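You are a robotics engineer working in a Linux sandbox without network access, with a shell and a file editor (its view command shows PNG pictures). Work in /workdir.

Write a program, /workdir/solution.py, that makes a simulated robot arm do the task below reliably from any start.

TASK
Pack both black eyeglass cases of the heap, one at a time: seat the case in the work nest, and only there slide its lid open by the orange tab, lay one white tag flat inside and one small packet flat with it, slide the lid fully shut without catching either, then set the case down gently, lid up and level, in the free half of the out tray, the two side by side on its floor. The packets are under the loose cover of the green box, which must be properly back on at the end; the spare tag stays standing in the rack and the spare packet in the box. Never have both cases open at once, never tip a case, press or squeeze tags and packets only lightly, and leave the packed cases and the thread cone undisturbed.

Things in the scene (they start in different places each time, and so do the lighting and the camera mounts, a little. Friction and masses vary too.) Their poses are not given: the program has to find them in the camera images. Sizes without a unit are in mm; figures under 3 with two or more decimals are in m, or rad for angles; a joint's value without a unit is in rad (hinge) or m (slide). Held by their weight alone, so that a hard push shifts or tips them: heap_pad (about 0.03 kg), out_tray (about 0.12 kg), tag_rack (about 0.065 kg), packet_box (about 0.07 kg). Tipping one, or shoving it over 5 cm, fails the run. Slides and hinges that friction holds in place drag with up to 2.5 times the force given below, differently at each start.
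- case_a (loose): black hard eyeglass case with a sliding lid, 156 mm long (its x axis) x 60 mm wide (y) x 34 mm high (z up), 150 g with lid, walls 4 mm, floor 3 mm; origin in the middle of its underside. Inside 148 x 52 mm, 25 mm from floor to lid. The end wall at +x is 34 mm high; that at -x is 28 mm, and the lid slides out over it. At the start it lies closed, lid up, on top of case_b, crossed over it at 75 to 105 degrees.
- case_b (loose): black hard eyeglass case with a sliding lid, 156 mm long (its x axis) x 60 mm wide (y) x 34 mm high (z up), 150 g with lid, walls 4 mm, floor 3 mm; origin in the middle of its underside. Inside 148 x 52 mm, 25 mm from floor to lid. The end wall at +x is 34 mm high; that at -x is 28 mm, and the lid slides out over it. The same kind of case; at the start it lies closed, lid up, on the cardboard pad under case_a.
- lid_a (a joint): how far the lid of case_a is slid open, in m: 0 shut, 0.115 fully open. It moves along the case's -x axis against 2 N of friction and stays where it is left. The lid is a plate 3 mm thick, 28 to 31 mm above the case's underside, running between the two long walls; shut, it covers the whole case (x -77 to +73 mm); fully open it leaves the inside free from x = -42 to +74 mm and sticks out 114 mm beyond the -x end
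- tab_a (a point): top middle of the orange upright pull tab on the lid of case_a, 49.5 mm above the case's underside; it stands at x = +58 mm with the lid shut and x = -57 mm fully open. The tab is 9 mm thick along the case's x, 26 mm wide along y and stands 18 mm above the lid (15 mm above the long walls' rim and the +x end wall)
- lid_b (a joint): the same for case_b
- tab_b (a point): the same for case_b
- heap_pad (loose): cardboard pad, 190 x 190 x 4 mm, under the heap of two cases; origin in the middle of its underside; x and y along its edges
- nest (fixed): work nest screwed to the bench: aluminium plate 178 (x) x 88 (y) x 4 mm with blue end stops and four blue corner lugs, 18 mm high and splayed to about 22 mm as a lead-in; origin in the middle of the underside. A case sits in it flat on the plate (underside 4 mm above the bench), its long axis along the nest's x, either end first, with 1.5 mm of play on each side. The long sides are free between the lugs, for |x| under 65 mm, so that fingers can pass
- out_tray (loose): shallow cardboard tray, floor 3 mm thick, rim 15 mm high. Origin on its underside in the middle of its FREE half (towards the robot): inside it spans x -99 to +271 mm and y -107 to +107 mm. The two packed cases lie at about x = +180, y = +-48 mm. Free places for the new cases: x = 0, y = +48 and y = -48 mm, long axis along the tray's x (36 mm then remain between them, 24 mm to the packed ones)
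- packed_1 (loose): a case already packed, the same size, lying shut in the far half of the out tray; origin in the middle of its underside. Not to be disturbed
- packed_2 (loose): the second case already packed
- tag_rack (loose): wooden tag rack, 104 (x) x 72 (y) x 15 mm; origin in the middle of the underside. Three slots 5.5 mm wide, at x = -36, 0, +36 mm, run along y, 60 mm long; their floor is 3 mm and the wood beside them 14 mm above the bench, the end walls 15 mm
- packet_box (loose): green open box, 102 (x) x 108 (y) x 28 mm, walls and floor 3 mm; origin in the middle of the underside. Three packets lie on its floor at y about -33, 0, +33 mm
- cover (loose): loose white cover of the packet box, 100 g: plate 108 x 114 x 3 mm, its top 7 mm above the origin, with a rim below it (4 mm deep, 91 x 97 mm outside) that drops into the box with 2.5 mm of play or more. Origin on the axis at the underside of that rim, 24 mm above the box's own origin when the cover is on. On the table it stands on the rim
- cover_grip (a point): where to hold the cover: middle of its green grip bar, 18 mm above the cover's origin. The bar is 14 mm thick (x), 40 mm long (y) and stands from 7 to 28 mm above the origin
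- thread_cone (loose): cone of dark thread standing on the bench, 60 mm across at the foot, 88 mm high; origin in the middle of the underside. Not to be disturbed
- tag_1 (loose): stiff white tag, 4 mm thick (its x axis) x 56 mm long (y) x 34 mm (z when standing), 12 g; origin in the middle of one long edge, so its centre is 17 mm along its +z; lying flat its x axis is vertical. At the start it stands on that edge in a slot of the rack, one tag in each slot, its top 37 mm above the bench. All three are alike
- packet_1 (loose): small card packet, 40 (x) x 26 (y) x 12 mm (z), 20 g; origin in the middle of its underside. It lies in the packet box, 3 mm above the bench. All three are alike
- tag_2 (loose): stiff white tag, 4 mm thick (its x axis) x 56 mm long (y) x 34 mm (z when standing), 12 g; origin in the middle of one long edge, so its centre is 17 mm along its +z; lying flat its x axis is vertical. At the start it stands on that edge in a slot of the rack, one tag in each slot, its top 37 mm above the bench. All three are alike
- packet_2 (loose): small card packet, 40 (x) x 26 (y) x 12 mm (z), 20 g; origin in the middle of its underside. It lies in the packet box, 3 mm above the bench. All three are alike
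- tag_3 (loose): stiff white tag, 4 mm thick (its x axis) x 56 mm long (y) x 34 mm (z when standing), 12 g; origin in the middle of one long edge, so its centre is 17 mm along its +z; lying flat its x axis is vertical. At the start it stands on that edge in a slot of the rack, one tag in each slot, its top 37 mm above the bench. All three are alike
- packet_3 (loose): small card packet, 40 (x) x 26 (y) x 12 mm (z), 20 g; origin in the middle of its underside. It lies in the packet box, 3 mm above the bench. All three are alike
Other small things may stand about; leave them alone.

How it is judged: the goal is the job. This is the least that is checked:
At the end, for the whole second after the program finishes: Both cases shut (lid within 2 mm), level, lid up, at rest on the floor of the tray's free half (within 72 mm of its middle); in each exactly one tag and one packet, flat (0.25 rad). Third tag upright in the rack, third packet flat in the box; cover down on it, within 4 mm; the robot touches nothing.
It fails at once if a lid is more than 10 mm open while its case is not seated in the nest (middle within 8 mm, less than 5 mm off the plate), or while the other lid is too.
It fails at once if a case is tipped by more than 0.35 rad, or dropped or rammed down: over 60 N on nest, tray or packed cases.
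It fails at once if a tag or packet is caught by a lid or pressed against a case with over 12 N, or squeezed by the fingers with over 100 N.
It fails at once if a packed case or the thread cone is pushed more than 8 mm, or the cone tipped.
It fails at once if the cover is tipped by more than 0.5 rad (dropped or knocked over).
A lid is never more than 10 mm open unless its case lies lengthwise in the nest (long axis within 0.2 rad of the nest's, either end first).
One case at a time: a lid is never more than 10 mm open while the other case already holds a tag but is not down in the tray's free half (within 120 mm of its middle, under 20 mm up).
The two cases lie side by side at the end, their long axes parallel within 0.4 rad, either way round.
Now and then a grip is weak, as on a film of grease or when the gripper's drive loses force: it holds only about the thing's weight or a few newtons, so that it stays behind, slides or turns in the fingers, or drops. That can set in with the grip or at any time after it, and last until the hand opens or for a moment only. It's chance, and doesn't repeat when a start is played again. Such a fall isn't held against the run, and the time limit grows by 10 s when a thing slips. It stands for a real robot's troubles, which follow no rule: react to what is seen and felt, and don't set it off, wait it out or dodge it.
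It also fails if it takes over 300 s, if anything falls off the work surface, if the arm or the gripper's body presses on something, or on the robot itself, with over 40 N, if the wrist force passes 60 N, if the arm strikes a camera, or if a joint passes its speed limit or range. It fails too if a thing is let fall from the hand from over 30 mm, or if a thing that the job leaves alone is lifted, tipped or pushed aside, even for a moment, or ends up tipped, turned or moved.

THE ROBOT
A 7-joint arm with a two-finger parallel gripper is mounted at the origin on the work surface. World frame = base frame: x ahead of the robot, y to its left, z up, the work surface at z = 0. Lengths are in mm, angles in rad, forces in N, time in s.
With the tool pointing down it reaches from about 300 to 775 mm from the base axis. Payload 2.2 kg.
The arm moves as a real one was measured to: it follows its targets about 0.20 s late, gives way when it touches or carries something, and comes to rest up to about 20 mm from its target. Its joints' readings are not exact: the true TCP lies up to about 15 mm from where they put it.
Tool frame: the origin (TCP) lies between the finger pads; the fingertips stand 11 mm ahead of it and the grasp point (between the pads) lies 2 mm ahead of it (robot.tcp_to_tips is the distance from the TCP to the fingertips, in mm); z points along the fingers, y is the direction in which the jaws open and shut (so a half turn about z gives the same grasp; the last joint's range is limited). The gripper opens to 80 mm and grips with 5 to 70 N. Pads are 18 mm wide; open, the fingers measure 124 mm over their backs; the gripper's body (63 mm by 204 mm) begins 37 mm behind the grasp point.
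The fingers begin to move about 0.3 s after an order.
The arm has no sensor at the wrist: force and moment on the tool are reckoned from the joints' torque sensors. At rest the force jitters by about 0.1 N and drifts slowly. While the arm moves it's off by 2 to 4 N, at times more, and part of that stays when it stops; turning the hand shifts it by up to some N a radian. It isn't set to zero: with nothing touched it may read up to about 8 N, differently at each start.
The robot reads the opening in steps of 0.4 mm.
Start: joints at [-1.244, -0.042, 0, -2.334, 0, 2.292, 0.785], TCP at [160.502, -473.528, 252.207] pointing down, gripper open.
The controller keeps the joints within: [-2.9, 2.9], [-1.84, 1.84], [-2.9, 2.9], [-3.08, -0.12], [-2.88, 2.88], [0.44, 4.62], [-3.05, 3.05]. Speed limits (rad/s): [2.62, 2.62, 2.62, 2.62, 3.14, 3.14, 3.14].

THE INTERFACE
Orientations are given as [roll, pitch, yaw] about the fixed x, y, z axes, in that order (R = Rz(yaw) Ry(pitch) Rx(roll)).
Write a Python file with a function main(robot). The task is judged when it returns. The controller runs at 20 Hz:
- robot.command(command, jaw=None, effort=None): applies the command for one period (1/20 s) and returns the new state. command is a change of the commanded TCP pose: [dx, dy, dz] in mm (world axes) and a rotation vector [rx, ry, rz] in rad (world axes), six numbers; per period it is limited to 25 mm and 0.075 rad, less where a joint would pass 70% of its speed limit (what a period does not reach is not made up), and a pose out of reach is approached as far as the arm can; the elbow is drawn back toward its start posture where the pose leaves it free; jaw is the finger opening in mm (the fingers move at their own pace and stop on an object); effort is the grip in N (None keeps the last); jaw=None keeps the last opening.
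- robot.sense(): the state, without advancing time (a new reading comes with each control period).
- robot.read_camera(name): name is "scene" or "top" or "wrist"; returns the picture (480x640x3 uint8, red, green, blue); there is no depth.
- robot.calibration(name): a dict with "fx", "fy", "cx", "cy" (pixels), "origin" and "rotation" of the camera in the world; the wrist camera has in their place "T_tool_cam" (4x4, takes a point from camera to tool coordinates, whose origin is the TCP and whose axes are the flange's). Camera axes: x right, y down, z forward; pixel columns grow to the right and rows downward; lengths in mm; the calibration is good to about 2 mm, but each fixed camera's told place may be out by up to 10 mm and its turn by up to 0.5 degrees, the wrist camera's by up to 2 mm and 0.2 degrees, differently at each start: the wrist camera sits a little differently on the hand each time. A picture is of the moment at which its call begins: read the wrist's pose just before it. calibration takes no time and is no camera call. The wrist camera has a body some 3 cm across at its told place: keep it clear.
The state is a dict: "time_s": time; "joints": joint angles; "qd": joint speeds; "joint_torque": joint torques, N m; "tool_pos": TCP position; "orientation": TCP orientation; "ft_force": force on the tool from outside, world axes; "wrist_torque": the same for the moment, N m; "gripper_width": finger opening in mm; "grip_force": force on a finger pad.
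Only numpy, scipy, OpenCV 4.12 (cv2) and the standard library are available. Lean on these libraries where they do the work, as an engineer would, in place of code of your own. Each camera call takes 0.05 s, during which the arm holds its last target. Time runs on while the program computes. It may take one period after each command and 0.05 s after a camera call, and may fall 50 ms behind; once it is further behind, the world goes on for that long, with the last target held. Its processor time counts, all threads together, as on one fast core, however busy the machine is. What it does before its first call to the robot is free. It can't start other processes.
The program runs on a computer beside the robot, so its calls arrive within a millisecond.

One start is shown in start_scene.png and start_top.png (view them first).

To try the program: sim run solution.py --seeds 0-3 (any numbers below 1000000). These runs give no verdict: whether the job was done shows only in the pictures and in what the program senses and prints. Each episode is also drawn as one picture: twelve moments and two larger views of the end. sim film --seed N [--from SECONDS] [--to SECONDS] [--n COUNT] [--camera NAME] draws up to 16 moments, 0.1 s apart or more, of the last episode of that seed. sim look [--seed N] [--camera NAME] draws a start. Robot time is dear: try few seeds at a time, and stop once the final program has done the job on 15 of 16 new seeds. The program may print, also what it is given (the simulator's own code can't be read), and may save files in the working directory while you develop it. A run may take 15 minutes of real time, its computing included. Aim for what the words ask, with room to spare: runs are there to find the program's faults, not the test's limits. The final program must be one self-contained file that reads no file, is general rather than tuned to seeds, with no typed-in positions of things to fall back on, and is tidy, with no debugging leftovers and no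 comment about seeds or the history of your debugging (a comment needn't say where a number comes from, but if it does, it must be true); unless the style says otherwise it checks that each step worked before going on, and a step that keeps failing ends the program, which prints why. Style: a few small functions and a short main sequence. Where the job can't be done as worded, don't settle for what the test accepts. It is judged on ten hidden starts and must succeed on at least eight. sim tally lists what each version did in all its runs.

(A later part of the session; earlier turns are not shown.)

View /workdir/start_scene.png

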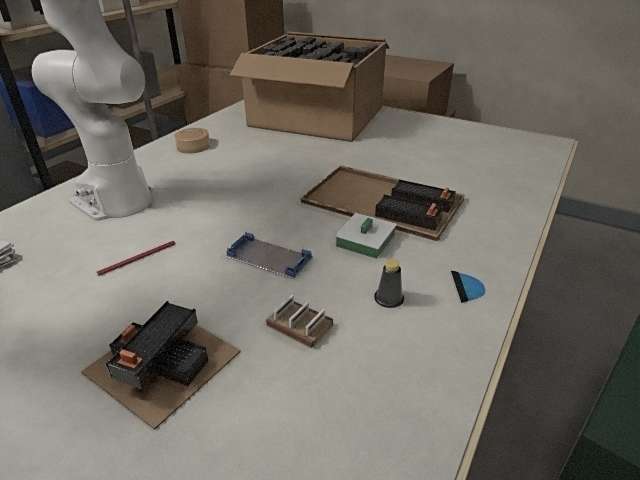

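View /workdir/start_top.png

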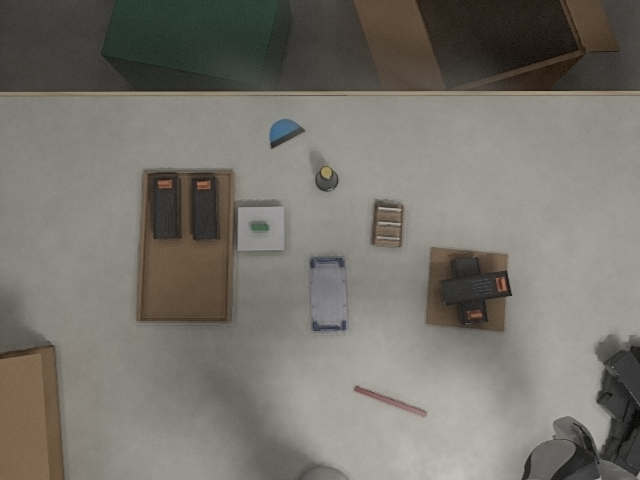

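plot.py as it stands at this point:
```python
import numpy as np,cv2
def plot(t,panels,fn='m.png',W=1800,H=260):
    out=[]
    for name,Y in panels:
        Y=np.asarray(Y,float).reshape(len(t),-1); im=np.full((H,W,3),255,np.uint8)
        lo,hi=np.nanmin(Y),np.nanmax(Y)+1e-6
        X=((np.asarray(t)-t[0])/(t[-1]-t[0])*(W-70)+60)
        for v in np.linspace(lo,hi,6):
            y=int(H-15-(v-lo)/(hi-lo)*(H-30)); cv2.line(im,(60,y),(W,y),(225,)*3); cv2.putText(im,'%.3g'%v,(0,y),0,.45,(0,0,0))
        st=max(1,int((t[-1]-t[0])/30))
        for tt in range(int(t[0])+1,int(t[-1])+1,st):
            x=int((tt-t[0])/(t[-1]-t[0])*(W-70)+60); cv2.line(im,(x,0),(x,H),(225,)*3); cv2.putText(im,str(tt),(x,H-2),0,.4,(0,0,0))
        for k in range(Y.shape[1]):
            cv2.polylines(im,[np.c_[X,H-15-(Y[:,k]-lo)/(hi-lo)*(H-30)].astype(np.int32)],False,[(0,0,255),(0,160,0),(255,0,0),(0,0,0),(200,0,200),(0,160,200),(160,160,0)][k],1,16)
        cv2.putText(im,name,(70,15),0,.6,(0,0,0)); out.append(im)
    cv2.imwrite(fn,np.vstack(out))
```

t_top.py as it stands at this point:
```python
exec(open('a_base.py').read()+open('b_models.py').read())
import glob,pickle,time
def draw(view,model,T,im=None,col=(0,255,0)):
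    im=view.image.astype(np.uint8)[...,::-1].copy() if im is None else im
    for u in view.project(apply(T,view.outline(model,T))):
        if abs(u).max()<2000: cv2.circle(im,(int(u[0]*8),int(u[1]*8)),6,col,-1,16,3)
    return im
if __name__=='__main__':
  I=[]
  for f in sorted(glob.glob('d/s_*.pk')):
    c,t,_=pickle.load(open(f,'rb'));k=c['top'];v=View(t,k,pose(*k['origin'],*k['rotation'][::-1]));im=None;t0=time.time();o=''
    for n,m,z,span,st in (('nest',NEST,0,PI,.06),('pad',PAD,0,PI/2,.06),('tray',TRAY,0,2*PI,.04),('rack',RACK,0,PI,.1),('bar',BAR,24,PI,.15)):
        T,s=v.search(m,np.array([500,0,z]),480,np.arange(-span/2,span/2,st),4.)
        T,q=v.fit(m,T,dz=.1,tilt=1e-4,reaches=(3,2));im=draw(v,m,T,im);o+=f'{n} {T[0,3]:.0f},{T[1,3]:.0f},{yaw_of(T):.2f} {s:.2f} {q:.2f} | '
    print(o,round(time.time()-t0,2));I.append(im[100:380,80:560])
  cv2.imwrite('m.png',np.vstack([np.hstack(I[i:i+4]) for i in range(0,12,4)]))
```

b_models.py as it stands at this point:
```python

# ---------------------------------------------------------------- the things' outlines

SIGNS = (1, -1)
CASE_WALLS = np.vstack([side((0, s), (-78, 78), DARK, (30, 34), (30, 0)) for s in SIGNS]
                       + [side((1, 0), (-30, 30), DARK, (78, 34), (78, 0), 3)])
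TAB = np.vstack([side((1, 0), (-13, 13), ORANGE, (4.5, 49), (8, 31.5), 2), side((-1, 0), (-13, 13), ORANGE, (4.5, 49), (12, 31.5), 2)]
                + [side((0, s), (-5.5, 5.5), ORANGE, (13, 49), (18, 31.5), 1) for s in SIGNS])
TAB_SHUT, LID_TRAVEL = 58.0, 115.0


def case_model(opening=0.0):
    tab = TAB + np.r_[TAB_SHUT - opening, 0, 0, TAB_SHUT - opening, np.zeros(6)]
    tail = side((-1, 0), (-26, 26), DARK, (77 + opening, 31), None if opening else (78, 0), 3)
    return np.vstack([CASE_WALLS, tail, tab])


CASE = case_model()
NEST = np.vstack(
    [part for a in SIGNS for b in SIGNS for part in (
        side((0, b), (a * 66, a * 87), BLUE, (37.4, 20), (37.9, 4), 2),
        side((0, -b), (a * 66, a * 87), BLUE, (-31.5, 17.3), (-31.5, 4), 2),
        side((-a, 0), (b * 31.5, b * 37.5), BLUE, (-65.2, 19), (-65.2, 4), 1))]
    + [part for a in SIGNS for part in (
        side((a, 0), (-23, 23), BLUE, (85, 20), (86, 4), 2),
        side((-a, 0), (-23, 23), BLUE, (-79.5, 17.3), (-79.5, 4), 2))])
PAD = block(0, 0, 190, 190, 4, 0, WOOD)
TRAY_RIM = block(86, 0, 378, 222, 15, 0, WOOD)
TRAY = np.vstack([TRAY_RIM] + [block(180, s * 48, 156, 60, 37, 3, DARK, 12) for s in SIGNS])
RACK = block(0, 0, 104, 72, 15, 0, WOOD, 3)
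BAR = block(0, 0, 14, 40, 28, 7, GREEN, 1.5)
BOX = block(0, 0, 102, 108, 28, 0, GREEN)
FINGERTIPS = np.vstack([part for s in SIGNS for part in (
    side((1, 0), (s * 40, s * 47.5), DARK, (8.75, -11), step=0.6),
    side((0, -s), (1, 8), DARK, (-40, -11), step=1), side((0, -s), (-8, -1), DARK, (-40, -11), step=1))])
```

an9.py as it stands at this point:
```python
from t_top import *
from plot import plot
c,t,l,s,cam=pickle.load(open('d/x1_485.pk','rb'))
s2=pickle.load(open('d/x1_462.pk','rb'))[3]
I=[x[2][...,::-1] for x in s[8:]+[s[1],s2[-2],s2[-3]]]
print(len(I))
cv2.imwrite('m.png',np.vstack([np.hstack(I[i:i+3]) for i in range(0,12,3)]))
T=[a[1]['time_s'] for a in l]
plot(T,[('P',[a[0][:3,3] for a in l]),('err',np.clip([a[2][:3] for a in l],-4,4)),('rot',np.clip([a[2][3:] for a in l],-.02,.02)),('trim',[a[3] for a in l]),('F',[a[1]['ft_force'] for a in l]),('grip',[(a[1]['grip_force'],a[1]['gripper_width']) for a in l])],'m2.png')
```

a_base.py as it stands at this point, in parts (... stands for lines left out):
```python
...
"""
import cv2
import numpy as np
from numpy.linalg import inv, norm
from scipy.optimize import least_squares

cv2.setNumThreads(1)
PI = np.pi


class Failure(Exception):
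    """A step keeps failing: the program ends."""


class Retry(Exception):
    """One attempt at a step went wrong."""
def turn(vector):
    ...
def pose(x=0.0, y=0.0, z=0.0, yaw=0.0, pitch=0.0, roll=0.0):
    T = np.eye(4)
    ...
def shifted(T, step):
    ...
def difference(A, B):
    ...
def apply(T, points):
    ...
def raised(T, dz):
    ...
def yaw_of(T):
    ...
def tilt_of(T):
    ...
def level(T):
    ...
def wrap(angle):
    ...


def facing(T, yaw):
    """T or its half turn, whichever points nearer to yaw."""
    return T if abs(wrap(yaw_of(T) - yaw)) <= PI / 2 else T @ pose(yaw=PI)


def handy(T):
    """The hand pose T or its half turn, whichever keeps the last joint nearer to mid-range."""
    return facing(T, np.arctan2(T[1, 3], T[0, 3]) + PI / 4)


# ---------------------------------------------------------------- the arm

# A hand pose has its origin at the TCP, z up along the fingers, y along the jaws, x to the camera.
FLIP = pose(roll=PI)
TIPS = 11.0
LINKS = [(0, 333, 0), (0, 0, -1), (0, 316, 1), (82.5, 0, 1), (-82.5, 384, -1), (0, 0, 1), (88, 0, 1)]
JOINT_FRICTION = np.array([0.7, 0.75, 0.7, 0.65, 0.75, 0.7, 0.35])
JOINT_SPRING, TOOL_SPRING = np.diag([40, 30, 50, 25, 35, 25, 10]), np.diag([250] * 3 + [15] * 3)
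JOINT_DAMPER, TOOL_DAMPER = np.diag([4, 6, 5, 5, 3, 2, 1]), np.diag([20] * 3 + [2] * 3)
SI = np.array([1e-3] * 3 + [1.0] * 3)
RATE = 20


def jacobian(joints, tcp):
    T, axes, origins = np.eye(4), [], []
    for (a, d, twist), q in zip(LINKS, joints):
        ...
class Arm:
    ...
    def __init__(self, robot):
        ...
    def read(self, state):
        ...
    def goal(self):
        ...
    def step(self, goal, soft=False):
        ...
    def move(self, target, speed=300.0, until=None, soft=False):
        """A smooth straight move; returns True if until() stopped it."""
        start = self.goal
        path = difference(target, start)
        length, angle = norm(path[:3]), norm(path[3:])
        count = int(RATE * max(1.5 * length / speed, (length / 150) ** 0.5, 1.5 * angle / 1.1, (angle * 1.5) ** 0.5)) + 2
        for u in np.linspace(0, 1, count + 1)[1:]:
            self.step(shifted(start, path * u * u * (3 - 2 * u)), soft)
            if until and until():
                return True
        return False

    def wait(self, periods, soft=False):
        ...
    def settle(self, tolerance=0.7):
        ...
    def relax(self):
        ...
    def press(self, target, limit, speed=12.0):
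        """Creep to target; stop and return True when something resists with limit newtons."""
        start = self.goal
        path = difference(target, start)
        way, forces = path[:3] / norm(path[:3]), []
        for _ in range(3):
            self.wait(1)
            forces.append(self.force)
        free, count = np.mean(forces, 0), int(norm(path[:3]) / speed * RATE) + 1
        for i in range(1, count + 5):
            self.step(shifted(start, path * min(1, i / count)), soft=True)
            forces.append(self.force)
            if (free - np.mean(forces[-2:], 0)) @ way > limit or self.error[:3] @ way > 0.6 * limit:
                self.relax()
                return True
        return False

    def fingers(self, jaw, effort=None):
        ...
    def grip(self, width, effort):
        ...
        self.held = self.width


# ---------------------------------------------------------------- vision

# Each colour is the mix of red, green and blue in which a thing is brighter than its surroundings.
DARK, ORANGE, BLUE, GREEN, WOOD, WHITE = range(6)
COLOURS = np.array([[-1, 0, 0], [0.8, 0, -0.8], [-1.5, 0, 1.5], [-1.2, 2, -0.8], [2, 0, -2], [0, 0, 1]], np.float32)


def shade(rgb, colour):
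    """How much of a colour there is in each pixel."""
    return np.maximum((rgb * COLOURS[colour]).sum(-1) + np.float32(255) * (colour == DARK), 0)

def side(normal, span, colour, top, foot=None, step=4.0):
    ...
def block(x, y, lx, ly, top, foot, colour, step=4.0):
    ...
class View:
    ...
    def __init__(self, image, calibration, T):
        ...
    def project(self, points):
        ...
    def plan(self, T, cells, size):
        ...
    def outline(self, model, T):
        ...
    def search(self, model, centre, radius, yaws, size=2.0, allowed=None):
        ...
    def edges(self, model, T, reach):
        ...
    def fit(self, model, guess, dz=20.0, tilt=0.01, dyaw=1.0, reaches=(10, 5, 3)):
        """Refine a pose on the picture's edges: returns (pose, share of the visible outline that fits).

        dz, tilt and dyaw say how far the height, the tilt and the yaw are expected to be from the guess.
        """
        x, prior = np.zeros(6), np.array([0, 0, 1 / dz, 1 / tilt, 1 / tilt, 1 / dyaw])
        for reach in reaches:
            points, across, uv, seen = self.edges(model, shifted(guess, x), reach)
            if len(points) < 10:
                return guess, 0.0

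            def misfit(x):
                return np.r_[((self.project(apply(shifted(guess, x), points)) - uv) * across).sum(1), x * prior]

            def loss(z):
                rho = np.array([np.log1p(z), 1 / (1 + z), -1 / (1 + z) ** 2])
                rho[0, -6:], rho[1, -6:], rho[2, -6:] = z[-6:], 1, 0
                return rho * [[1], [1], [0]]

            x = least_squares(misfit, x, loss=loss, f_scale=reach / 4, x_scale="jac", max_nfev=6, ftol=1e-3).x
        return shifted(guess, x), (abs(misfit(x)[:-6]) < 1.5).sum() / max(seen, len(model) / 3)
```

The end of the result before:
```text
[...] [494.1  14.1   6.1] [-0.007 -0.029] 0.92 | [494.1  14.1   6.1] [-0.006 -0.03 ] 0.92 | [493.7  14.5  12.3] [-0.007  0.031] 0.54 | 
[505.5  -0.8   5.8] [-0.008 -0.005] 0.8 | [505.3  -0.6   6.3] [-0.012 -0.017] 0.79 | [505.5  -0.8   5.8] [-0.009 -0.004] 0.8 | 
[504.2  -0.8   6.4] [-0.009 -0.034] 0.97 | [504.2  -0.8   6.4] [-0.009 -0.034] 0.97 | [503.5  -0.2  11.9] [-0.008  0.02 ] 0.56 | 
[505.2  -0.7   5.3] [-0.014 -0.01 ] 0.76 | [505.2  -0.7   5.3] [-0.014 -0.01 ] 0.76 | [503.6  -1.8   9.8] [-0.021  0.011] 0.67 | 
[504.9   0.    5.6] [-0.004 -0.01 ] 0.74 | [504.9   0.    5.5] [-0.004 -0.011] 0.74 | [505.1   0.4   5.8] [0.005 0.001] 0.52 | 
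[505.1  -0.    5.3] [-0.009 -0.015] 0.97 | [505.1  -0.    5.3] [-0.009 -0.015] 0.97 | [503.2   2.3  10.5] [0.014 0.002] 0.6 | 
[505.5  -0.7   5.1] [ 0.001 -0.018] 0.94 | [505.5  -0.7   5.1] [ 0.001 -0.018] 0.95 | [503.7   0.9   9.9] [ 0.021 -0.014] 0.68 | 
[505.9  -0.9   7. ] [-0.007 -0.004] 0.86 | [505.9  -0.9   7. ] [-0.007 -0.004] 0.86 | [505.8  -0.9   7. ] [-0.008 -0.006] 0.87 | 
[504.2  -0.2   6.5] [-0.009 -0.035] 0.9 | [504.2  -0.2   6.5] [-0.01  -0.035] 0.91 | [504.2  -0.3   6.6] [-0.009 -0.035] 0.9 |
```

```bash
cd /workdir; python3 - <<'E'
s=open('b_models.py').read()
a=s.index('NEST =');b=s.index('PAD =')
s=s[:a]+'''NEST = np.vstack(
    [part for a in SIGNS for b in SIGNS for part in (
        side((0, b), (a * 66, a * 87), BLUE, (38.6, 18.7), (38.5, 4), 2),
        side((0, -b), (a * 66, a * 87), BLUE, (-32.6, 22), (-32.6, 4), 2),
        side((-a, 0), (b * 31.5, b * 37.5), BLUE, (-66, 14), (-66, 4), 1))]
    + [part for a in SIGNS for part in (
        side((a, 0), (-23, 23), BLUE, (85.8, 18.7), (86, 4), 2),
        side((-a, 0), (-23, 23), BLUE, (-80, 14), (-80, 4), 2))])
NEST_ENDS = np.vstack([block(a * 82, 0, 9, 72, 16, 4, BLUE) for a in SIGNS])
'''+s[b:]
s=s.replace('BOX =','COVER = np.vstack([BAR, block(0, 0, 108, 114, 7, 4, WHITE)])\nPACKET = block(0, 0, 40, 26, 12, 0, WOOD, 1.5)\nBOX =').replace('(8.75, -11)','(6.3, -11.3)').replace('(-40, -11)','(-40, -11.3)').replace('(1, 8)','(-1, 6)').replace('(-8, -1)','(-10, -3)')
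open('b_models.py','w').write(s)
E
cat > an11.py <<'E'
from t_top import *
np.set_printoptions(precision=3,suppress=True,linewidth=160)
c,t,l,s,cam=pickle.load(open('d/x1_485.pk','rb'));cam0=FLIP@c['wrist']['T_tool_cam']
f=View(s[0][2],c['wrist'],cam0).fit(FINGERTIPS,pose(0,-1,2),5,1e-4,1e-3);print(f[0][:3,3],f[1]);cam=pose(*-f[0][:3,3])@cam0
V=[View(x[2],c['wrist'],x[1]@cam) for x in s]
s1=pickle.load(open('d/p1.pk','rb'))[3];W=[View(x[1],c['wrist'],pose(*x[0]['tool_pos'],*x[0]['orientation'][::-1])@FLIP@cam) for x in s1]
I=[]
def go(v,m,ctr,r,yaws,**k):
    t0=time.time();T,sc=v.search(m,np.array(ctr,float),r,yaws);t1=time.time();T,q=v.fit(m,T,**k);print(T[:3,3].round(1),round(yaw_of(T),3),difference(T,level(T))[3:5],round(sc,2),round(q,2),round(t1-t0,3),round(time.time()-t1,3))
    pts,n,uv,_=v.edges(m,T,6);o=((uv-v.project(apply(T,pts)))*n).sum(1);idx=np.abs(v.outline(m,T)[:,None]-pts[None]).sum(2).argmin(0)
    key=np.c_[m[idx,6:8],m[idx,9],(pts*m[idx,6:9]).sum(1),pts[:,2]].round(1)
    for kk in np.unique(key,axis=0): g=(key==kk).all(1);print('    ',kk,g.sum(),np.median(o[g]).round(2))
    I.append(draw(v,m,T));return T
A=np.arange(-PI,PI,.06);S=np.arange(-.3,.3,.04)
go(V[16],CASE,(510,350,43),50,A);go(W[11],CASE,(510,350,43),50,A);go(W[12],CASE,(510,350,43),50,A)
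go(V[9],COVER,(650,-155,30),30,S);go(V[10],COVER,(650,-155,30),30,S);go(V[12],COVER,(335,-150,5),30,S)
go(V[15],TRAY,(510,-350,5),40,S);go(V[8],RACK,(650,150,5),40,S);go(V[13],PACKET,(650,-157,9),14,S,dz=1)
cv2.imwrite('m.png',np.vstack([np.hstack(I[i:i+3]) for i in range(0,9,3)]))
E
OMP_NUM_THREADS=1 python3 an11.py
```

View /workdir/m.png

```text
[-1.597 -2.401  1.927] 0.8888888888888888
[529.  357.3  44.2] -1.249 [ 0.012 -0.017] 0.77 0.58 0.056 0.013
     [-1.  0.  0. 77. 31.] 17 0.15
     [ -1.    0.    1.  -46.   31.5] 12 -3.55
     [ 0. -1.  0. 30. 34.] 39 -0.39
     [ 0. -1.  1. 13. 49.] 9 0.51
     [ 0.  1.  0. 30.  0.] 25 2.71
     [ 0.   1.   1.  18.  31.5] 9 -3.9
     [ 1.  0.  0. 78. 34.] 20 -0.09
     [ 1.   0.   1.  62.5 49. ] 12 -0.7
[527.5 358.3  44.3] -1.243 [ 0.016 -0.013] 0.8 0.76 0.056 0.012
     [-1.  0.  0. 77. 31.] 17 0.02
     [ -1.    0.    1.  -46.   31.5] 12 -5.07
     [ 0. -1.  0. 30. 34.] 38 -0.03
     [ 0. -1.  1. 13. 49.] 9 0.72
     [ 0.  1.  0. 30. 34.] 38 0.22
     [ 0.   1.   1.  18.  31.5] 9 -5.92
     [ 1.  0.  0. 78. 34.] 20 -0.44
     [ 1.   0.   1.  62.5 49. ] 12 0.84
[526.8 357.5  44.7] -1.246 [-0.016  0.003] 0.68 0.59 0.057 0.011
     [-1.  0.  0. 77. 31.] 14 0.15
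     [ -1.    0.    1.  -46.   31.5] 12 -4.78
     [ 0. -1.  0. 30. 34.] 34 -0.63
     [ 0.  -1.   1.  18.  31.5] 4 -4.9
     [ 0.  1.  0. 30. 34.] 27 -0.22
     [ 0.   1.   1.  18.  31.5] 9 -3.33
     [ 1.  0.  0. 78. 34.] 14 0.14
     [ 1.   0.   1.  62.5 49. ] 9 0.03
[ 651.8 -158.7   31.4] 0.004 [-0.023 -0.009] 0.83 0.8 0.015 0.012
     [-1.  0.  3.  7. 28.] 25 -0.58
     [-1.  0.  5. 54.  7.] 28 -0.05
     [ 0. -1.  3. 20. 28.] 8 -2.3
     [ 0. -1.  5. 57.  7.] 27 0.31
     [ 0.  1.  3. 20.  7.] 8 -1.84
     [ 0.  1.  5. 57.  7.] 27 0.14
     [ 1.  0.  3.  7. 28.] 25 -1.75
     [ 1.  0.  5. 54.  7.] 28 -0.09
[ 651.9 -158.1   31.2] 0.003 [-0.021 -0.007] 0.81 0.76 0.015 0.014
     [-1.  0.  3.  7. 28.] 25 -0.41
     [-1.  0.  5. 54.  7.] 28 -0.03
     [ 0. -1.  3. 20. 28.] 8 -3.03
     [ 0. -1.  5. 57.  7.] 27 0.26
     [ 0.  1.  3. 20.  7.] 8 -2.27
     [ 0.  1.  5. 57.  7.] 27 0.06
     [ 1.  0.  3.  7. 28.] 25 -2.8
     [ 1.  0.  5. 54.  7.] 28 -0.1
[ 334.9 -151.2    3.6] -0.003 [-0.015 -0.006] 0.74 0.81 0.015 0.013
     [-1.  0.  3.  7. 28.] 25 -0.53
     [-1.  0.  5. 54.  7.] 28 -0.02
     [ 0. -1.  3. 20. 28.] 8 -2.18
     [ 0. -1.  5. 57.  7.] 27 0.13
     [ 0.  1.  3. 20.  7.] 8 -2.16
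     [ 0.  1.  5. 57.  7.] 27 0.05
     [ 1.  0.  3.  7. 28.] 25 -1.76
     [ 1.  0.  5. 54.  7.] 28 0.01
[ 514.4 -349.1    6.7] 0.036 [-0.011 -0.018] 0.26 0.62 0.052 0.014
     [  -1.    0.    0. -102.    3.] 10 -0.73
     [ -1.   0.   4. 103.  15.] 55 0.01
     [  0.  -1.   0. -18.   3.] 2 -1.94
     [  0.  -1.   4. 111.  15.] 2 -5.1
     [  0.   1.   0. -18.   3.] 1 -0.71
     [ 0.  1.  0. 78. 37.] 1 -4.97
     [  0.   1.   4. 111.  15.] 54 -0.02
[653.5 158.5   5.5] -0.139 [-0.003 -0.01 ] 0.84 0.82 0.011 0.009
     [-1.  0.  4. 52.  0.] 24 0.01
     [ 0. -1.  4. 36. 15.] 34 0.03
     [ 0.  1.  4. 36. 15.] 34 0.07
     [ 1.  0.  4. 52. 15.] 3 -0.16
[ 654.1 -160.    10.3] -0.006 [-0.004 -0.002] 0.8 0.83 0.009 0.009
     [-1.  0.  4. 20. 12.] 16 0.42
     [ 0. -1.  4. 13. 12.] 18 -0.24
     [ 0.  1.  4. 13.  0.] 18 -0.23
     [ 1.  0.  4. 20. 12.] 16 0.41
```

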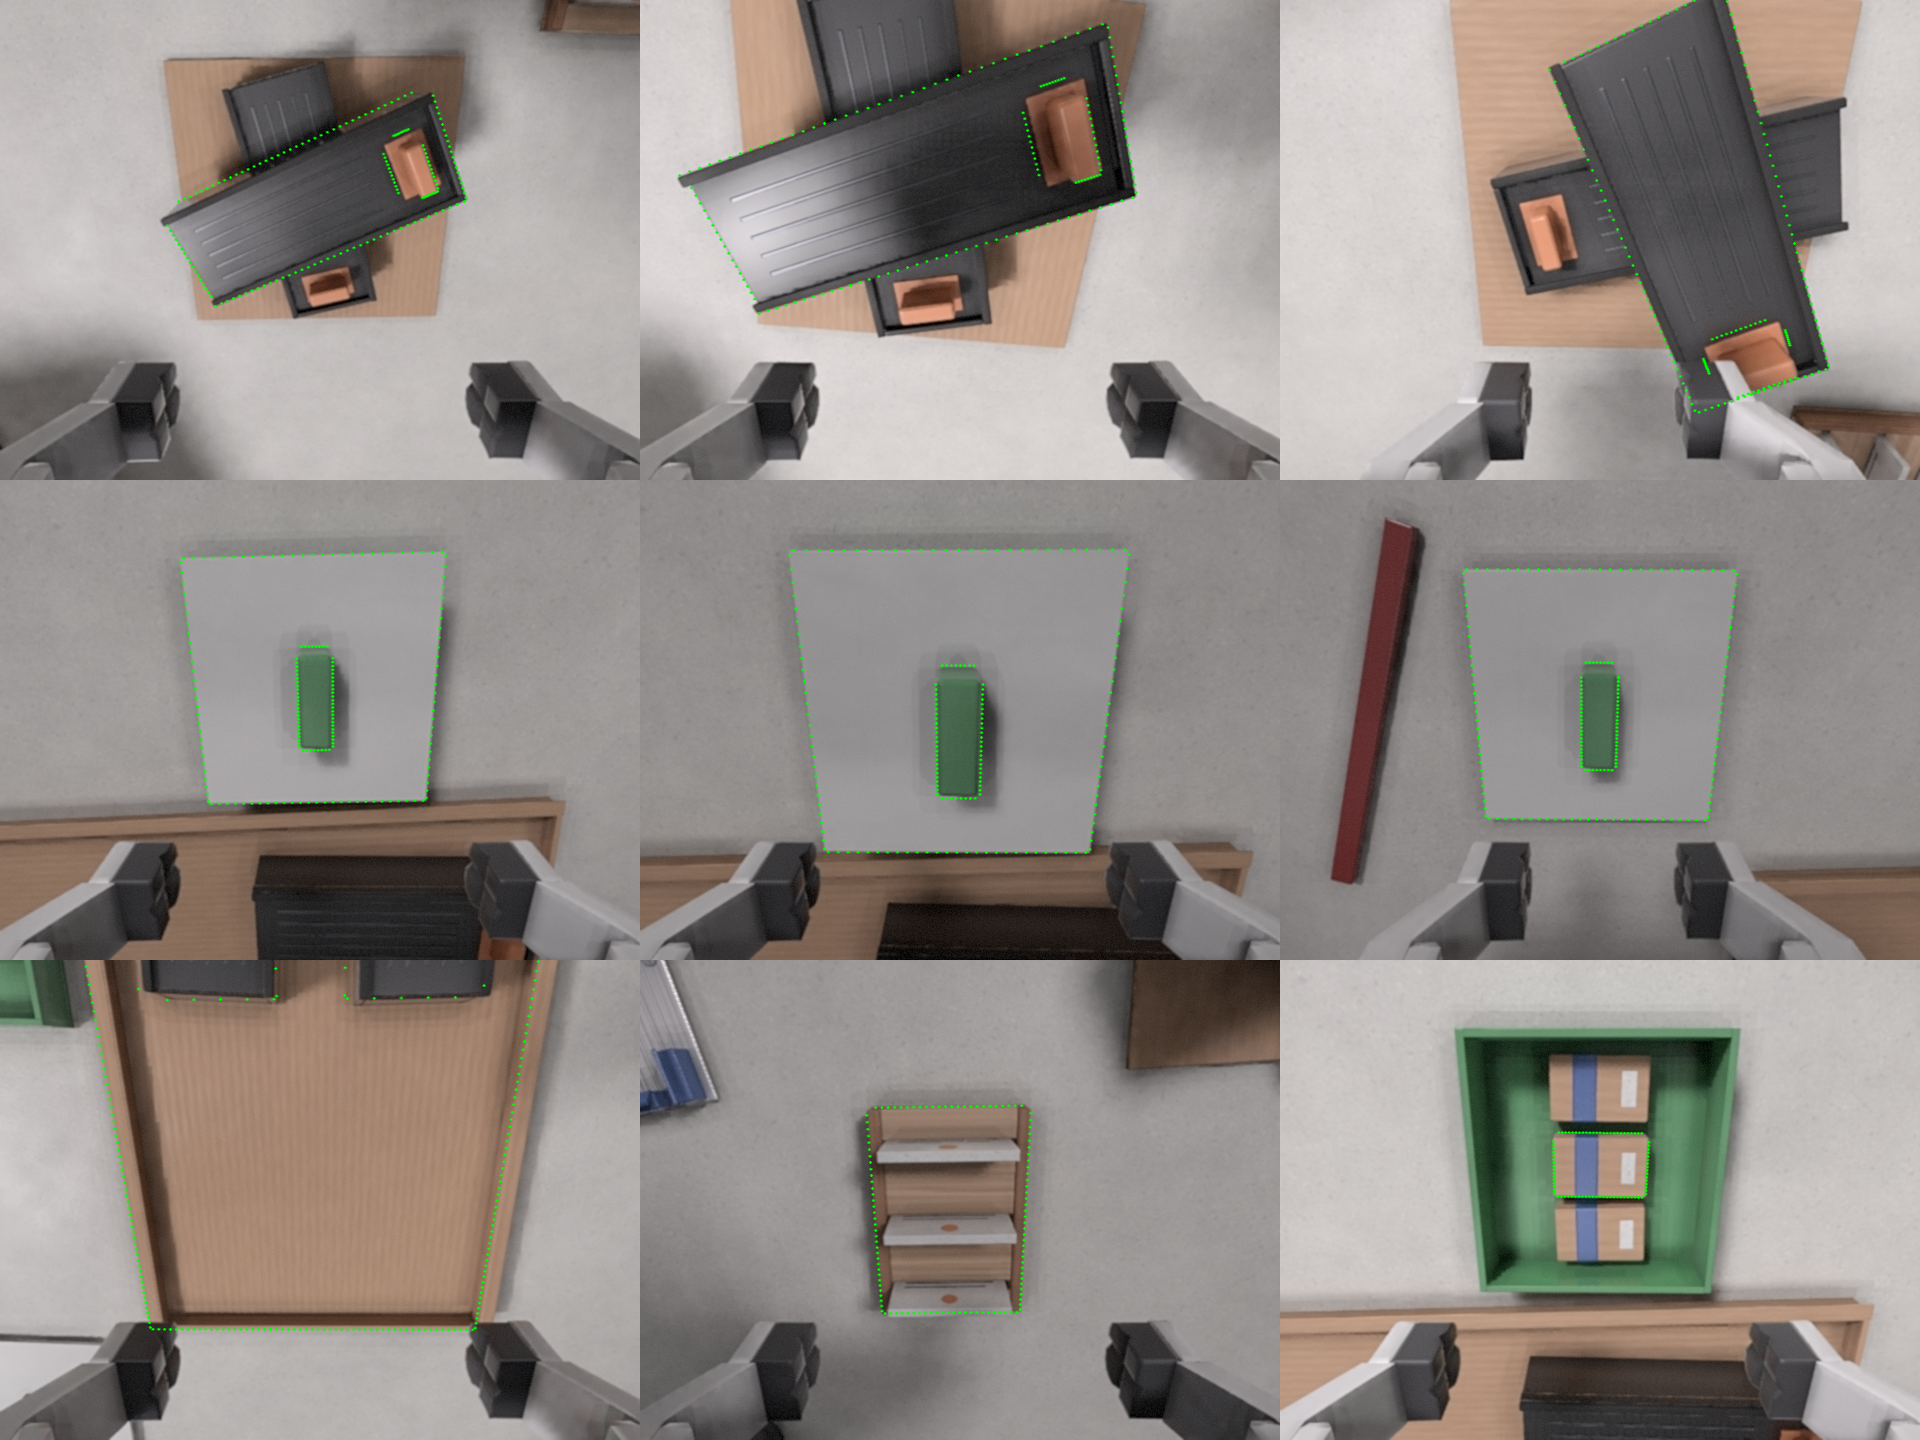

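```bash
cd /workdir; python3 - <<'E'
s=open('b_models.py').read()
s=s.replace('(12, 31.5)','(10, 31.5)').replace('(18, 31.5)','(16, 31.5)').replace('378, 222','378, 232').replace('block(0, 0, 14, 40, 28','block(0, 0, 13.2, 38.4, 28')
s=s.replace('BOX =','FLAT_TAG = block(0, 0, 34, 56, 4, 0, WHITE, 2)\nBOX =')
open('b_models.py','w').write(s)
s=open('a_base.py').read()
a=s.index('def handy');b=s.index('# ---------------------------------------------------------------- the arm')
s=s[:a]+'''def handy(T):
    """The hand pose T or its half turn, whichever keeps the last joint nearer to mid-range."""
    return facing(T, MID_YAW)


def across(T):
    """A hand pose at T with the jaws along T's x axis."""
    return handy(T @ pose(yaw=PI / 2))


def coordinates(T):
    """The arguments of pose() that give T, with the yaw counted the way the last joint can turn."""
    return np.r_[T[:3, 3], MID_YAW + wrap(yaw_of(T) - MID_YAW), -np.arcsin(T[2, 0]), np.arctan2(T[2, 1], T[2, 2])]


'''+s[b:]
s=s.replace("PI = np.pi\n","PI = np.pi\nMID_YAW = PI / 4\n")
s=s.replace('''        start = self.goal
        path = difference(target, start)
        length, angle''','''        start = coordinates(self.goal)
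        path = coordinates(target) - start
        length, angle''').replace("self.step(shifted(start, path * u * u * (3 - 2 * u)), soft)","self.step(pose(*start + path * u * u * (3 - 2 * u)), soft)")
s=s.replace("1.5 * angle / 1.1","1.5 * angle / 1.25").replace("[[-1, 0, 0], [0.8","[[-0.4, 0, -0.6], [0.8")
s+='''    def locate(self, name, model, guess, radius, span, heights=(0,), allowed=None, least=0.5, **priors):
        """Search within radius and span (of yaw) of the guess, at each height over it, and refine."""
        step = 3 / norm(model[:, :2], axis=1).max()
        yaws = yaw_of(guess) + step * np.arange(-int(span / step), int(span / step) + 1)
        starts = [self.search(model, raised(guess, h)[:3, 3], radius, yaws, allowed=allowed) for h in heights]
        start = max(starts, key=lambda found: found[1])[0]
        lifts = (0, -4, 4) if priors.get("dz", 20) > 2 else (0,)
        T, share = max((self.fit(model, raised(start, h), **priors) for h in lifts), key=lambda found: found[1])
        if share < least:
            raise Retry(f"the {name} was not recognised")
        return T

'''
s=s.replace("len(model) / 3)\n\n    def locate","len(model) / 3)\n\n    def locate")
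open('a_base.py','w').write(s)
E
cat > c_task.py <<'E'


# ---------------------------------------------------------------- the work cell

class Cell:
    """The arm, its camera, and where each thing was last seen."""

    def __init__(self, robot):
        self.robot, self.arm = robot, Arm(robot)
        self.lens = robot.calibration("wrist")
        self.camera = FLIP @ np.array(self.lens["T_tool_cam"])
        top = self.top_view()
        nest, pad, tray, rack, cover = (self.survey(top, *thing) for thing in (
            ("nest", NEST_ENDS, 0, PI / 2), ("heap", PAD, 0, PI / 4), ("tray", TRAY, 0, PI),
            ("rack", RACK, 0, PI / 2), ("cover", BAR, 24, PI / 2)))
        spot = free_spot(top, nest, pad, tray, cover)
        self.arm.move(across(nest) @ pose(-30, 0, 150))
        self.calibrate()
        self.nest = attempt(self, "finding the nest", lambda: self.measure_nest(nest))
        self.shift = pose(*self.nest[:3, 3] - nest[:3, 3])
        self.pad, self.tray, self.rack, self.cover, self.spot = (self.shift @ T for T in (pad, tray, rack, cover, spot))
        self.box, self.bench = raised(self.cover, -24), self.nest[2, 3]

    def top_view(self):
        lens = self.robot.calibration("top")
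        return View(self.robot.read_camera("top"), lens, pose(*lens["origin"], *lens["rotation"][::-1]))

    @staticmethod
    def survey(top, name, model, z, span):
        """Find a thing anywhere under the top camera."""
        yaws = np.arange(-span, span, min(0.15, 8 / norm(model[:, :2], axis=1).max()))
        T, score = top.search(model, np.r_[top.T[:2, 3], z], 480, yaws, size=4.0)
        if score < 0.2:
            raise Failure(f"the top camera does not show the {name}")
        return level(top.fit(model, T, dz=0.1, tilt=1e-4, reaches=(3, 2))[0])

    def picture(self):
        self.arm.read(self.robot.sense())
        return View(self.robot.read_camera("wrist"), self.lens, self.arm.pose @ self.camera)

    def look(self, hand):
        self.arm.move(hand)
        self.arm.settle(2.0)
        return self.picture()

    def calibrate(self):
        """Correct the wrist camera's place by where it sees the open fingertips."""
        view = View(self.robot.read_camera("wrist"), self.lens, self.camera)
        seen, share = view.fit(FINGERTIPS, np.eye(4), dz=5, tilt=1e-4, dyaw=1e-3, reaches=(16, 8, 4, 3))
        if share < 0.5:
            raise Failure("the wrist camera does not show the fingertips")
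        self.camera = pose(*-seen[:3, 3]) @ self.camera

    def measure_nest(self, guess):
        T = self.look(across(guess) @ pose(-30, 0, 150)).locate("nest", NEST, guess, 44, 0.15, (-10, 0, 10))
        return self.look(across(level(T)) @ pose(-30, 0, 105)).locate("nest", NEST, T, 6, 0.04)

    def rise(self, height=110.0):
        """Straight up, until the TCP is that high over the bench."""
        lift = self.bench + height - self.arm.goal[2, 3]
        if lift > 1:
            self.arm.move(raised(self.arm.goal, lift))


def free_spot(top, nest, pad, tray, cover):
    """Bare bench for the cover: near the box, clear of the lids' travel and off the cases' routes."""
    size, frame = 4.0, pose(*top.T[:2, 3], 0, yaw_of(cover))
    plan = top.plan(frame, (241, 241), size)
    grid = (np.arange(241) - 120) * size
    places = apply(frame, np.dstack(np.meshgrid(grid, grid, [0.0])))
    grey = np.nan_to_num(plan.mean(2))
    usual = np.nanmedian(plan.reshape(-1, 3), 0)
    tint = np.ptp(np.nan_to_num(plan / usual), axis=2)
    dark = grey < 0.45 * usual.mean()
    busy = dark | (tint > 0.12) | (cv2.morphologyEx(grey, cv2.MORPH_GRADIENT, np.ones((3, 3))) > 0.12 * usual.mean())
    for T, half in ((nest, (200, 44)), (cover, (54, 57))):
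        busy |= (abs(apply(inv(T), places)[..., :2]) < half).all(2)

    def grown(mask, lx, ly):
        return cv2.dilate(mask.astype(np.uint8), np.ones((int(ly / size) | 1, int(lx / size) | 1))) > 0

    reach = norm(places, axis=2)
    cost = norm(places - cover[:3, 3], axis=2) + 3 * np.maximum(0, 370 - reach)
    for end in (pad, tray):
        a, b = nest[:3, 3], end[:3, 3]
        along = np.clip((places - a) @ (b - a) / norm(b - a) ** 2, 0, 1)
        cost += 4 * np.maximum(0, 145 - norm(places - a - along[..., None] * (b - a), axis=2))
    cost[grown(busy, 132, 138) | grown(dark, 224, 84) | (reach < 320) | (reach > 730)] = np.inf
    if np.isinf(cost.min()):
        raise Failure("there is no free place on the bench for the cover")
    return pose(*places.reshape(-1, 3)[cost.argmin()], yaw_of(cover))


def attempt(cell, what, step, tries=4):
    """Run a step, which looks afresh each time, until it passes its own checks."""
    for _ in range(tries):
        try:
            return step()
        except Retry as reason:
            print(f"{what}: {reason}")
            cell.arm.relax()
            cell.arm.fingers(min(80.0, cell.arm.width + 8))
            cell.rise()
    raise Failure(f"{what} failed {tries} times")


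def pick(cell, hand, width, opening, effort, clear=25.0):
    """Come down on the hand pose from clear mm above it and grip."""
    arm = cell.arm
    arm.jaw = opening
    arm.move(raised(hand, clear))
    arm.settle(1.5)
    if arm.press(hand, 5, 35):
        raise Retry("the fingers met something on the way down")
    arm.settle()
    arm.grip(width, effort)


def set_down(cell, hand, opening, clear, beyond=4.0, limit=4.0):
    """Lower what is held from clear mm above the hand pose until it rests, and let go."""
    arm = cell.arm
    arm.move(raised(hand, clear))
    arm.settle()
    touched = arm.press(raised(hand, -beyond), limit, 14)
    print("   set down", touched, difference(arm.pose, hand).round(3))
    arm.fingers(opening)


# ---------------------------------------------------------------- the cover

def see_cover(cell, radius=30):
    view = cell.look(across(level(cell.cover)) @ pose(-25, 0, 90))
    cell.cover = view.locate("cover", COVER, cell.cover, radius, 0.3, dz=3)
    return cell.cover


def see_box(cell):
    view = cell.look(across(level(cell.box)) @ pose(-35, 0, 105))
    cell.box = view.locate("box", BOX, cell.box, 16, 0.1)
    return view


def move_cover(cell, target):
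    arm = cell.arm
    cover = see_cover(cell)
    hand = across(cover) @ pose(z=22)
    pick(cell, hand, 14, 36, 30, clear=20)
    goal = across(target) @ pose(z=22)
    cell.rise(24 + 22 + 14)
    arm.move(raised(goal, arm.goal[2, 3] - goal[2, 3]), 200)
    set_down(cell, goal, 30, 9)
    cell.cover = target
    cell.rise(90)
    off = difference(facing(see_cover(cell), yaw_of(target)), target)
    print("   cover", off.round(3))
    return off


def uncover(cell):
    if norm(move_cover(cell, cell.spot)[:2]) > 25:
        raise Retry("the cover is not at its place on the bench")


def cover_up(cell):
    see_box(cell)
    off = move_cover(cell, raised(cell.box, 24))
    if norm(off[:2]) > 3.3 or off[2] > 2:
        raise Retry("the cover is not down on the box")


# ---------------------------------------------------------------- the cases

CASE_GRIP = 21.0


def case_from_heap(cell, height):
    view = cell.look(handy(cell.pad) @ pose(-15, 0, 200))
    return view.locate("case", CASE, raised(cell.pad, height), 50, PI, least=0.35)


def case_in_hand(cell, expected):
    """Where the case sits in the hand, from the end that the camera sees."""
    view = cell.picture()
    model = CASE[(apply(expected, CASE[:, :3])[:, 0] > 25) & (CASE[:, 9] == DARK)]
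    T, share = view.fit(model, cell.arm.pose @ expected, tilt=0.1, reaches=(24, 12, 6, 3))
    print("   in hand", difference(inv(cell.arm.pose) @ T, expected).round(3), round(share, 2))
    if share < 0.5:
        raise Retry("the case has turned in the fingers")
    return inv(cell.arm.pose) @ T


def move_case(cell, target, height, clear):
    arm = cell.arm
    view = cell.look(handy(level(cell.case)) @ pose(0, 0, 115))
    cell.case = view.locate("case", CASE, cell.case, 12, 0.08)
    pick(cell, handy(cell.case) @ pose(z=CASE_GRIP), 60, 80, 40, clear=32)
    held = inv(arm.pose) @ cell.case
    cell.rise(max(height, cell.case[2, 3] - cell.bench + 20) + CASE_GRIP)
    held = case_in_hand(cell, held)
    target = facing(target, yaw_of(handy(target) @ held))
    arm.move(raised(target @ inv(held), height + cell.bench - target[2, 3]), 220)
    held = case_in_hand(cell, held)
    set_down(cell, target @ inv(held), 70, clear, limit=6)
    cell.case = target
    cell.rise(90)


def see_case(cell, opening=0.0):
    """Look at the case in the nest: returns the view and how far its lid is open."""
    view = cell.look(across(level(cell.case) @ pose(opening * 0.0)) @ pose(-50, 0, 95))
    cell.case = view.locate("case", CASE_WALLS if opening else CASE, cell.case, 8, 0.05, dz=3)
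    tab = view.locate("tab", TAB, cell.case @ pose(TAB_SHUT - opening), 20, 0, dz=0.1, tilt=1e-4, dyaw=1e-3, least=0.4)
    opening = TAB_SHUT - (inv(cell.case) @ tab)[0, 3]
    print("   case", difference(facing(cell.case, yaw_of(cell.nest)), cell.nest).round(3), "lid", opening.round(2))
    return view, opening


def seat_case(cell):
    move_case(cell, cell.nest @ pose(z=4), 36, 23)
    cell.opening = see_case(cell)[1]
    off = difference(facing(cell.case, yaw_of(cell.nest)), cell.nest @ pose(z=4))
    if norm(off[:2]) > 4 or off[2] > 2.5 or norm(off[3:5]) > 0.05:
        raise Retry("the case is not seated in the nest")


def slide_lid(cell, opening):
    arm = cell.arm

    def at(slide):
        return across(cell.case @ pose(TAB_SHUT - slide, 0, 37 + TIPS))

    pick(cell, at(cell.opening), 9, 22, 20, clear=20)
    way = np.sign(opening - cell.opening)
    arm.wait(2, soft=True)
    free = arm.force
    if arm.move(raised(at(opening - 4 * way), -0.5), 80, until=lambda: (arm.force - free) @ cell.case[:3, 0] * way > 11):
        raise Retry("the lid is blocked")
    if opening == 0:
        print("   shut", arm.press(raised(at(-8), -0.5), 6, 10), (inv(cell.case) @ arm.pose)[:3, 3].round(1))
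    else:
        arm.move(raised(at(opening), -0.5))
        arm.wait(4, soft=True)
    arm.relax()
    arm.fingers(20)
    cell.rise(80)
    cell.opening = see_case(cell, opening)[1]
    if abs(cell.opening - opening) > (6 if opening else 1.2):
        raise Retry(f"the lid stands at {cell.opening:.1f} mm")


def see_tray(cell):
    view = cell.look(handy(level(cell.tray)) @ pose(-20, 0, 165))
    cell.tray = view.locate("tray", TRAY_RIM, cell.tray, 24, 0.08, dz=3)
    return view


def case_to_tray(cell, side_):
    place = cell.tray @ pose(0, 48 * side_, 3)
    move_case(cell, place, 32, 8)
    view = see_tray(cell)
    cell.case = view.locate("case", CASE, cell.case, 14, 0.1, dz=3)
    off = difference(facing(cell.case, yaw_of(cell.tray)), cell.tray @ pose(0, 48 * side_, 3))
    print("   tray", off.round(3))
    if norm(off[:2]) > 10 or off[2] > 4 or norm(off[3:5]) > 0.06:
        raise Retry("the case is not down in its place in the tray")


# ---------------------------------------------------------------- tags and packets

LEAN, LIGHT, FLOOR, MIDDLE = 0.65, 8.0, 3.0, 16.0


def put_tag(cell, slot):
    arm = cell.arm
    rack = facing(cell.rack, PI)
    cell.rack = cell.look(level(rack) @ pose(-45, 0, 115)).locate("rack", RACK, rack, 24, 0.1, dz=3)
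    pick(cell, cell.rack @ pose(slot, 0, 32, pitch=-LEAN), 56, 70, LIGHT, clear=24)
    arm.move(raised(arm.goal, 42), 60)
    hand = across(cell.case @ pose(MIDDLE, 0, FLOOR + 24.3)) @ pose(-1.5)
    arm.move(raised(hand, 40), 220)
    cell.picture()
    set_down(cell, hand, 63, 12, beyond=-1.5)
    cell.picture()
    cell.rise(80)
    view, _ = see_case(cell, cell.opening)
    tag = view.locate("tag", FLAT_TAG, across(cell.case @ pose(MIDDLE, 0, FLOOR)), 20, 0.4, dz=1)
    print("   tag", coordinates(inv(cell.case) @ tag).round(2))


def put_packet(cell, row):
    arm = cell.arm
    view = see_box(cell)
    packet = view.locate("packet", PACKET, cell.box @ pose(0, row, 3), 12, 0.3, dz=0.3, tilt=1e-3)
    pick(cell, across(packet) @ pose(z=14), 40, 58, LIGHT, clear=30)
    arm.move(raised(arm.goal, 46), 90)
    hand = across(cell.case @ pose(MIDDLE, 0, FLOOR + 4 + 14))
    arm.move(raised(hand, 42), 220)
    cell.picture()
    set_down(cell, hand, 48, 12, beyond=-1)
    cell.rise(80)
    view, _ = see_case(cell, cell.opening)
    packet = view.locate("packet", PACKET, cell.case @ pose(MIDDLE, 0, FLOOR + 4), 20, 0.4, dz=1)
    print("   packet", coordinates(inv(cell.case) @ packet).round(2))


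def main(robot):
    try:
        cell = Cell(robot)
        attempt(cell, "taking the cover off", lambda: uncover(cell))
        far = np.sign((cell.tray[:3, 3] - cell.nest[:3, 3]) @ cell.tray[:3, 1])
        for height, slot, row, side_ in ((38, 36, 33, far), (4, 0, -33, -far)):
            cell.case = attempt(cell, "finding the case", lambda: case_from_heap(cell, height))
            attempt(cell, "seating the case", lambda: seat_case(cell))
            attempt(cell, "opening the lid", lambda: slide_lid(cell, LID_TRAVEL))
            attempt(cell, "laying in the tag", lambda: put_tag(cell, slot), 1)
            attempt(cell, "laying in the packet", lambda: put_packet(cell, row), 1)
            attempt(cell, "shutting the lid", lambda: slide_lid(cell, 0.0))
            if side_ == far:
                attempt(cell, "finding the tray", lambda: see_tray(cell))
            attempt(cell, "putting the case in the tray", lambda: case_to_tray(cell, side_))
        attempt(cell, "putting the cover back", lambda: cover_up(cell))
        print("Both cases are packed.")
    except Failure as reason:
        print(f"Stopped: {reason}")
E
cat > hooks.py <<'E'

import pickle as _pk, builtins as _b
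np.set_printoptions(precision=3,suppress=True,linewidth=170)
_L=dict(log=[],shots=[],fits=[],ev=[]);_R=[None]
def print(*a):
    t=_R[0].sense()['time_s'];_L['ev'].append((t,a));_b.print('%6.1f'%t,*a)
_step=Arm.step
def _s(self,g,soft=False):
    try:_step(self,g,soft)
    finally:_L['log'].append((g,self.state,self.error.copy(),self.held))
Arm.step=_s
_vi=View.__init__
def _v(self,im,c,T):
    _vi(self,im,c,T);self.k=len(_L['shots']);_L['shots'].append((_R[0].sense()['time_s'],im,c,T))
View.__init__=_v
_fit=View.fit
def _f(self,m,g,*a,**k):
    r=_fit(self,m,g,*a,**k);_L['fits'].append((self.k,m,r[0],r[1]));return r
View.fit=_f
_att=attempt
def attempt(cell,what,*a,**k):
    if VERBOSE: print('>',what)
    return _att(cell,what,*a,**k)
_main=main
def main(r):
    _R[0]=r;n='%d_%d'%tuple(abs(r.calibration('top')['origin'][[0,2]]*10))
    try:_main(r)
    finally:_b.print('log',n);_pk.dump(_L,open(f'd/r_{n}.pk','wb'))
VERBOSE=True
E
cat > mk.sh <<'E'
cat a_base.py b_models.py c_task.py > solution.py; cat solution.py hooks.py $1 > dev.py
E
cat > show.py <<'E'
from t_top import *
import sys
from plot import plot
L=pickle.load(open(f'd/r_{sys.argv[1]}.pk','rb'));t0,t1=(float(a) for a in sys.argv[2:4]);I=[]
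for k,(t,im,c,T) in enumerate(L['shots']):
    if t0<=t<=t1:
        v=View(im,c,T);d=im[...,::-1].copy();best={}
        for kk,m,P,q in L['fits']:
            if kk==k and q>=best.get(len(m),(0,0,-1))[2]: best[len(m)]=(m,P,q)
        for m,P,q in best.values(): draw(v,m,P,d)
        cv2.putText(d,'%d t=%.1f '%(k,t)+' '.join('%.2f'%b[2] for b in best.values()),(5,470),0,.8,(0,255,255),2);I.append(d)
W=3 if len(I)<=9 else 4 if len(I)<=16 else 5 if len(I)<=25 else 6
I+=[I[0]*0]*(-len(I)%W);M=np.vstack([np.hstack(I[i:i+W]) for i in range(0,len(I),W)]);cv2.imwrite('m.png',cv2.resize(M,None,fx=3/W,fy=3/W,interpolation=cv2.INTER_AREA))
l=[a for a in L['log'] if t0<=a[1]['time_s']<=t1];T=[a[1]['time_s'] for a in l]
plot(T,[('z',[a[0][2,3] for a in l]),('err',np.clip([a[2][:3] for a in l],-6,6)),('rot',np.clip([a[2][3:] for a in l],-.03,.03)),('F',[a[1]['ft_force'] for a in l]),('grip',[(a[1]['grip_force'],a[1]['gripper_width']) for a in l])],'m2.png',H=230)
E
sh mk.sh; sim run dev.py --seeds 1
```

```text
seed 1: ran (38.7 s, 0.9 s of it while the program computed)
  peaks (forces smoothed over 0.04 s; joint_speed as a share of its limit): {'wrist_N': 9.06, 'joint_speed': 0.36}
  printed:
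       4.2 > finding the nest
       5.6 > taking the cover off
      14.8    set down False [ 0.452  0.346 -1.681  0.003 -0.004 -0.003]
      17.0    cover [ 2.051  1.217 -1.503 -0.001 -0.022 -0.004]
      17.0 > finding the case
      20.1 > seating the case
      24.0 seating the case: the fingers met something on the way down
      28.1 seating the case: the fingers met something on the way down
      32.2 seating the case: the fingers met something on the way down
      36.3 seating the case: the fingers met something on the way down
      37.4 Stopped: seating the case failed 4 times
    log 4626_12316
seed 1 drawn, picture: /workdir/pics/film_29_1.png
1 run
```

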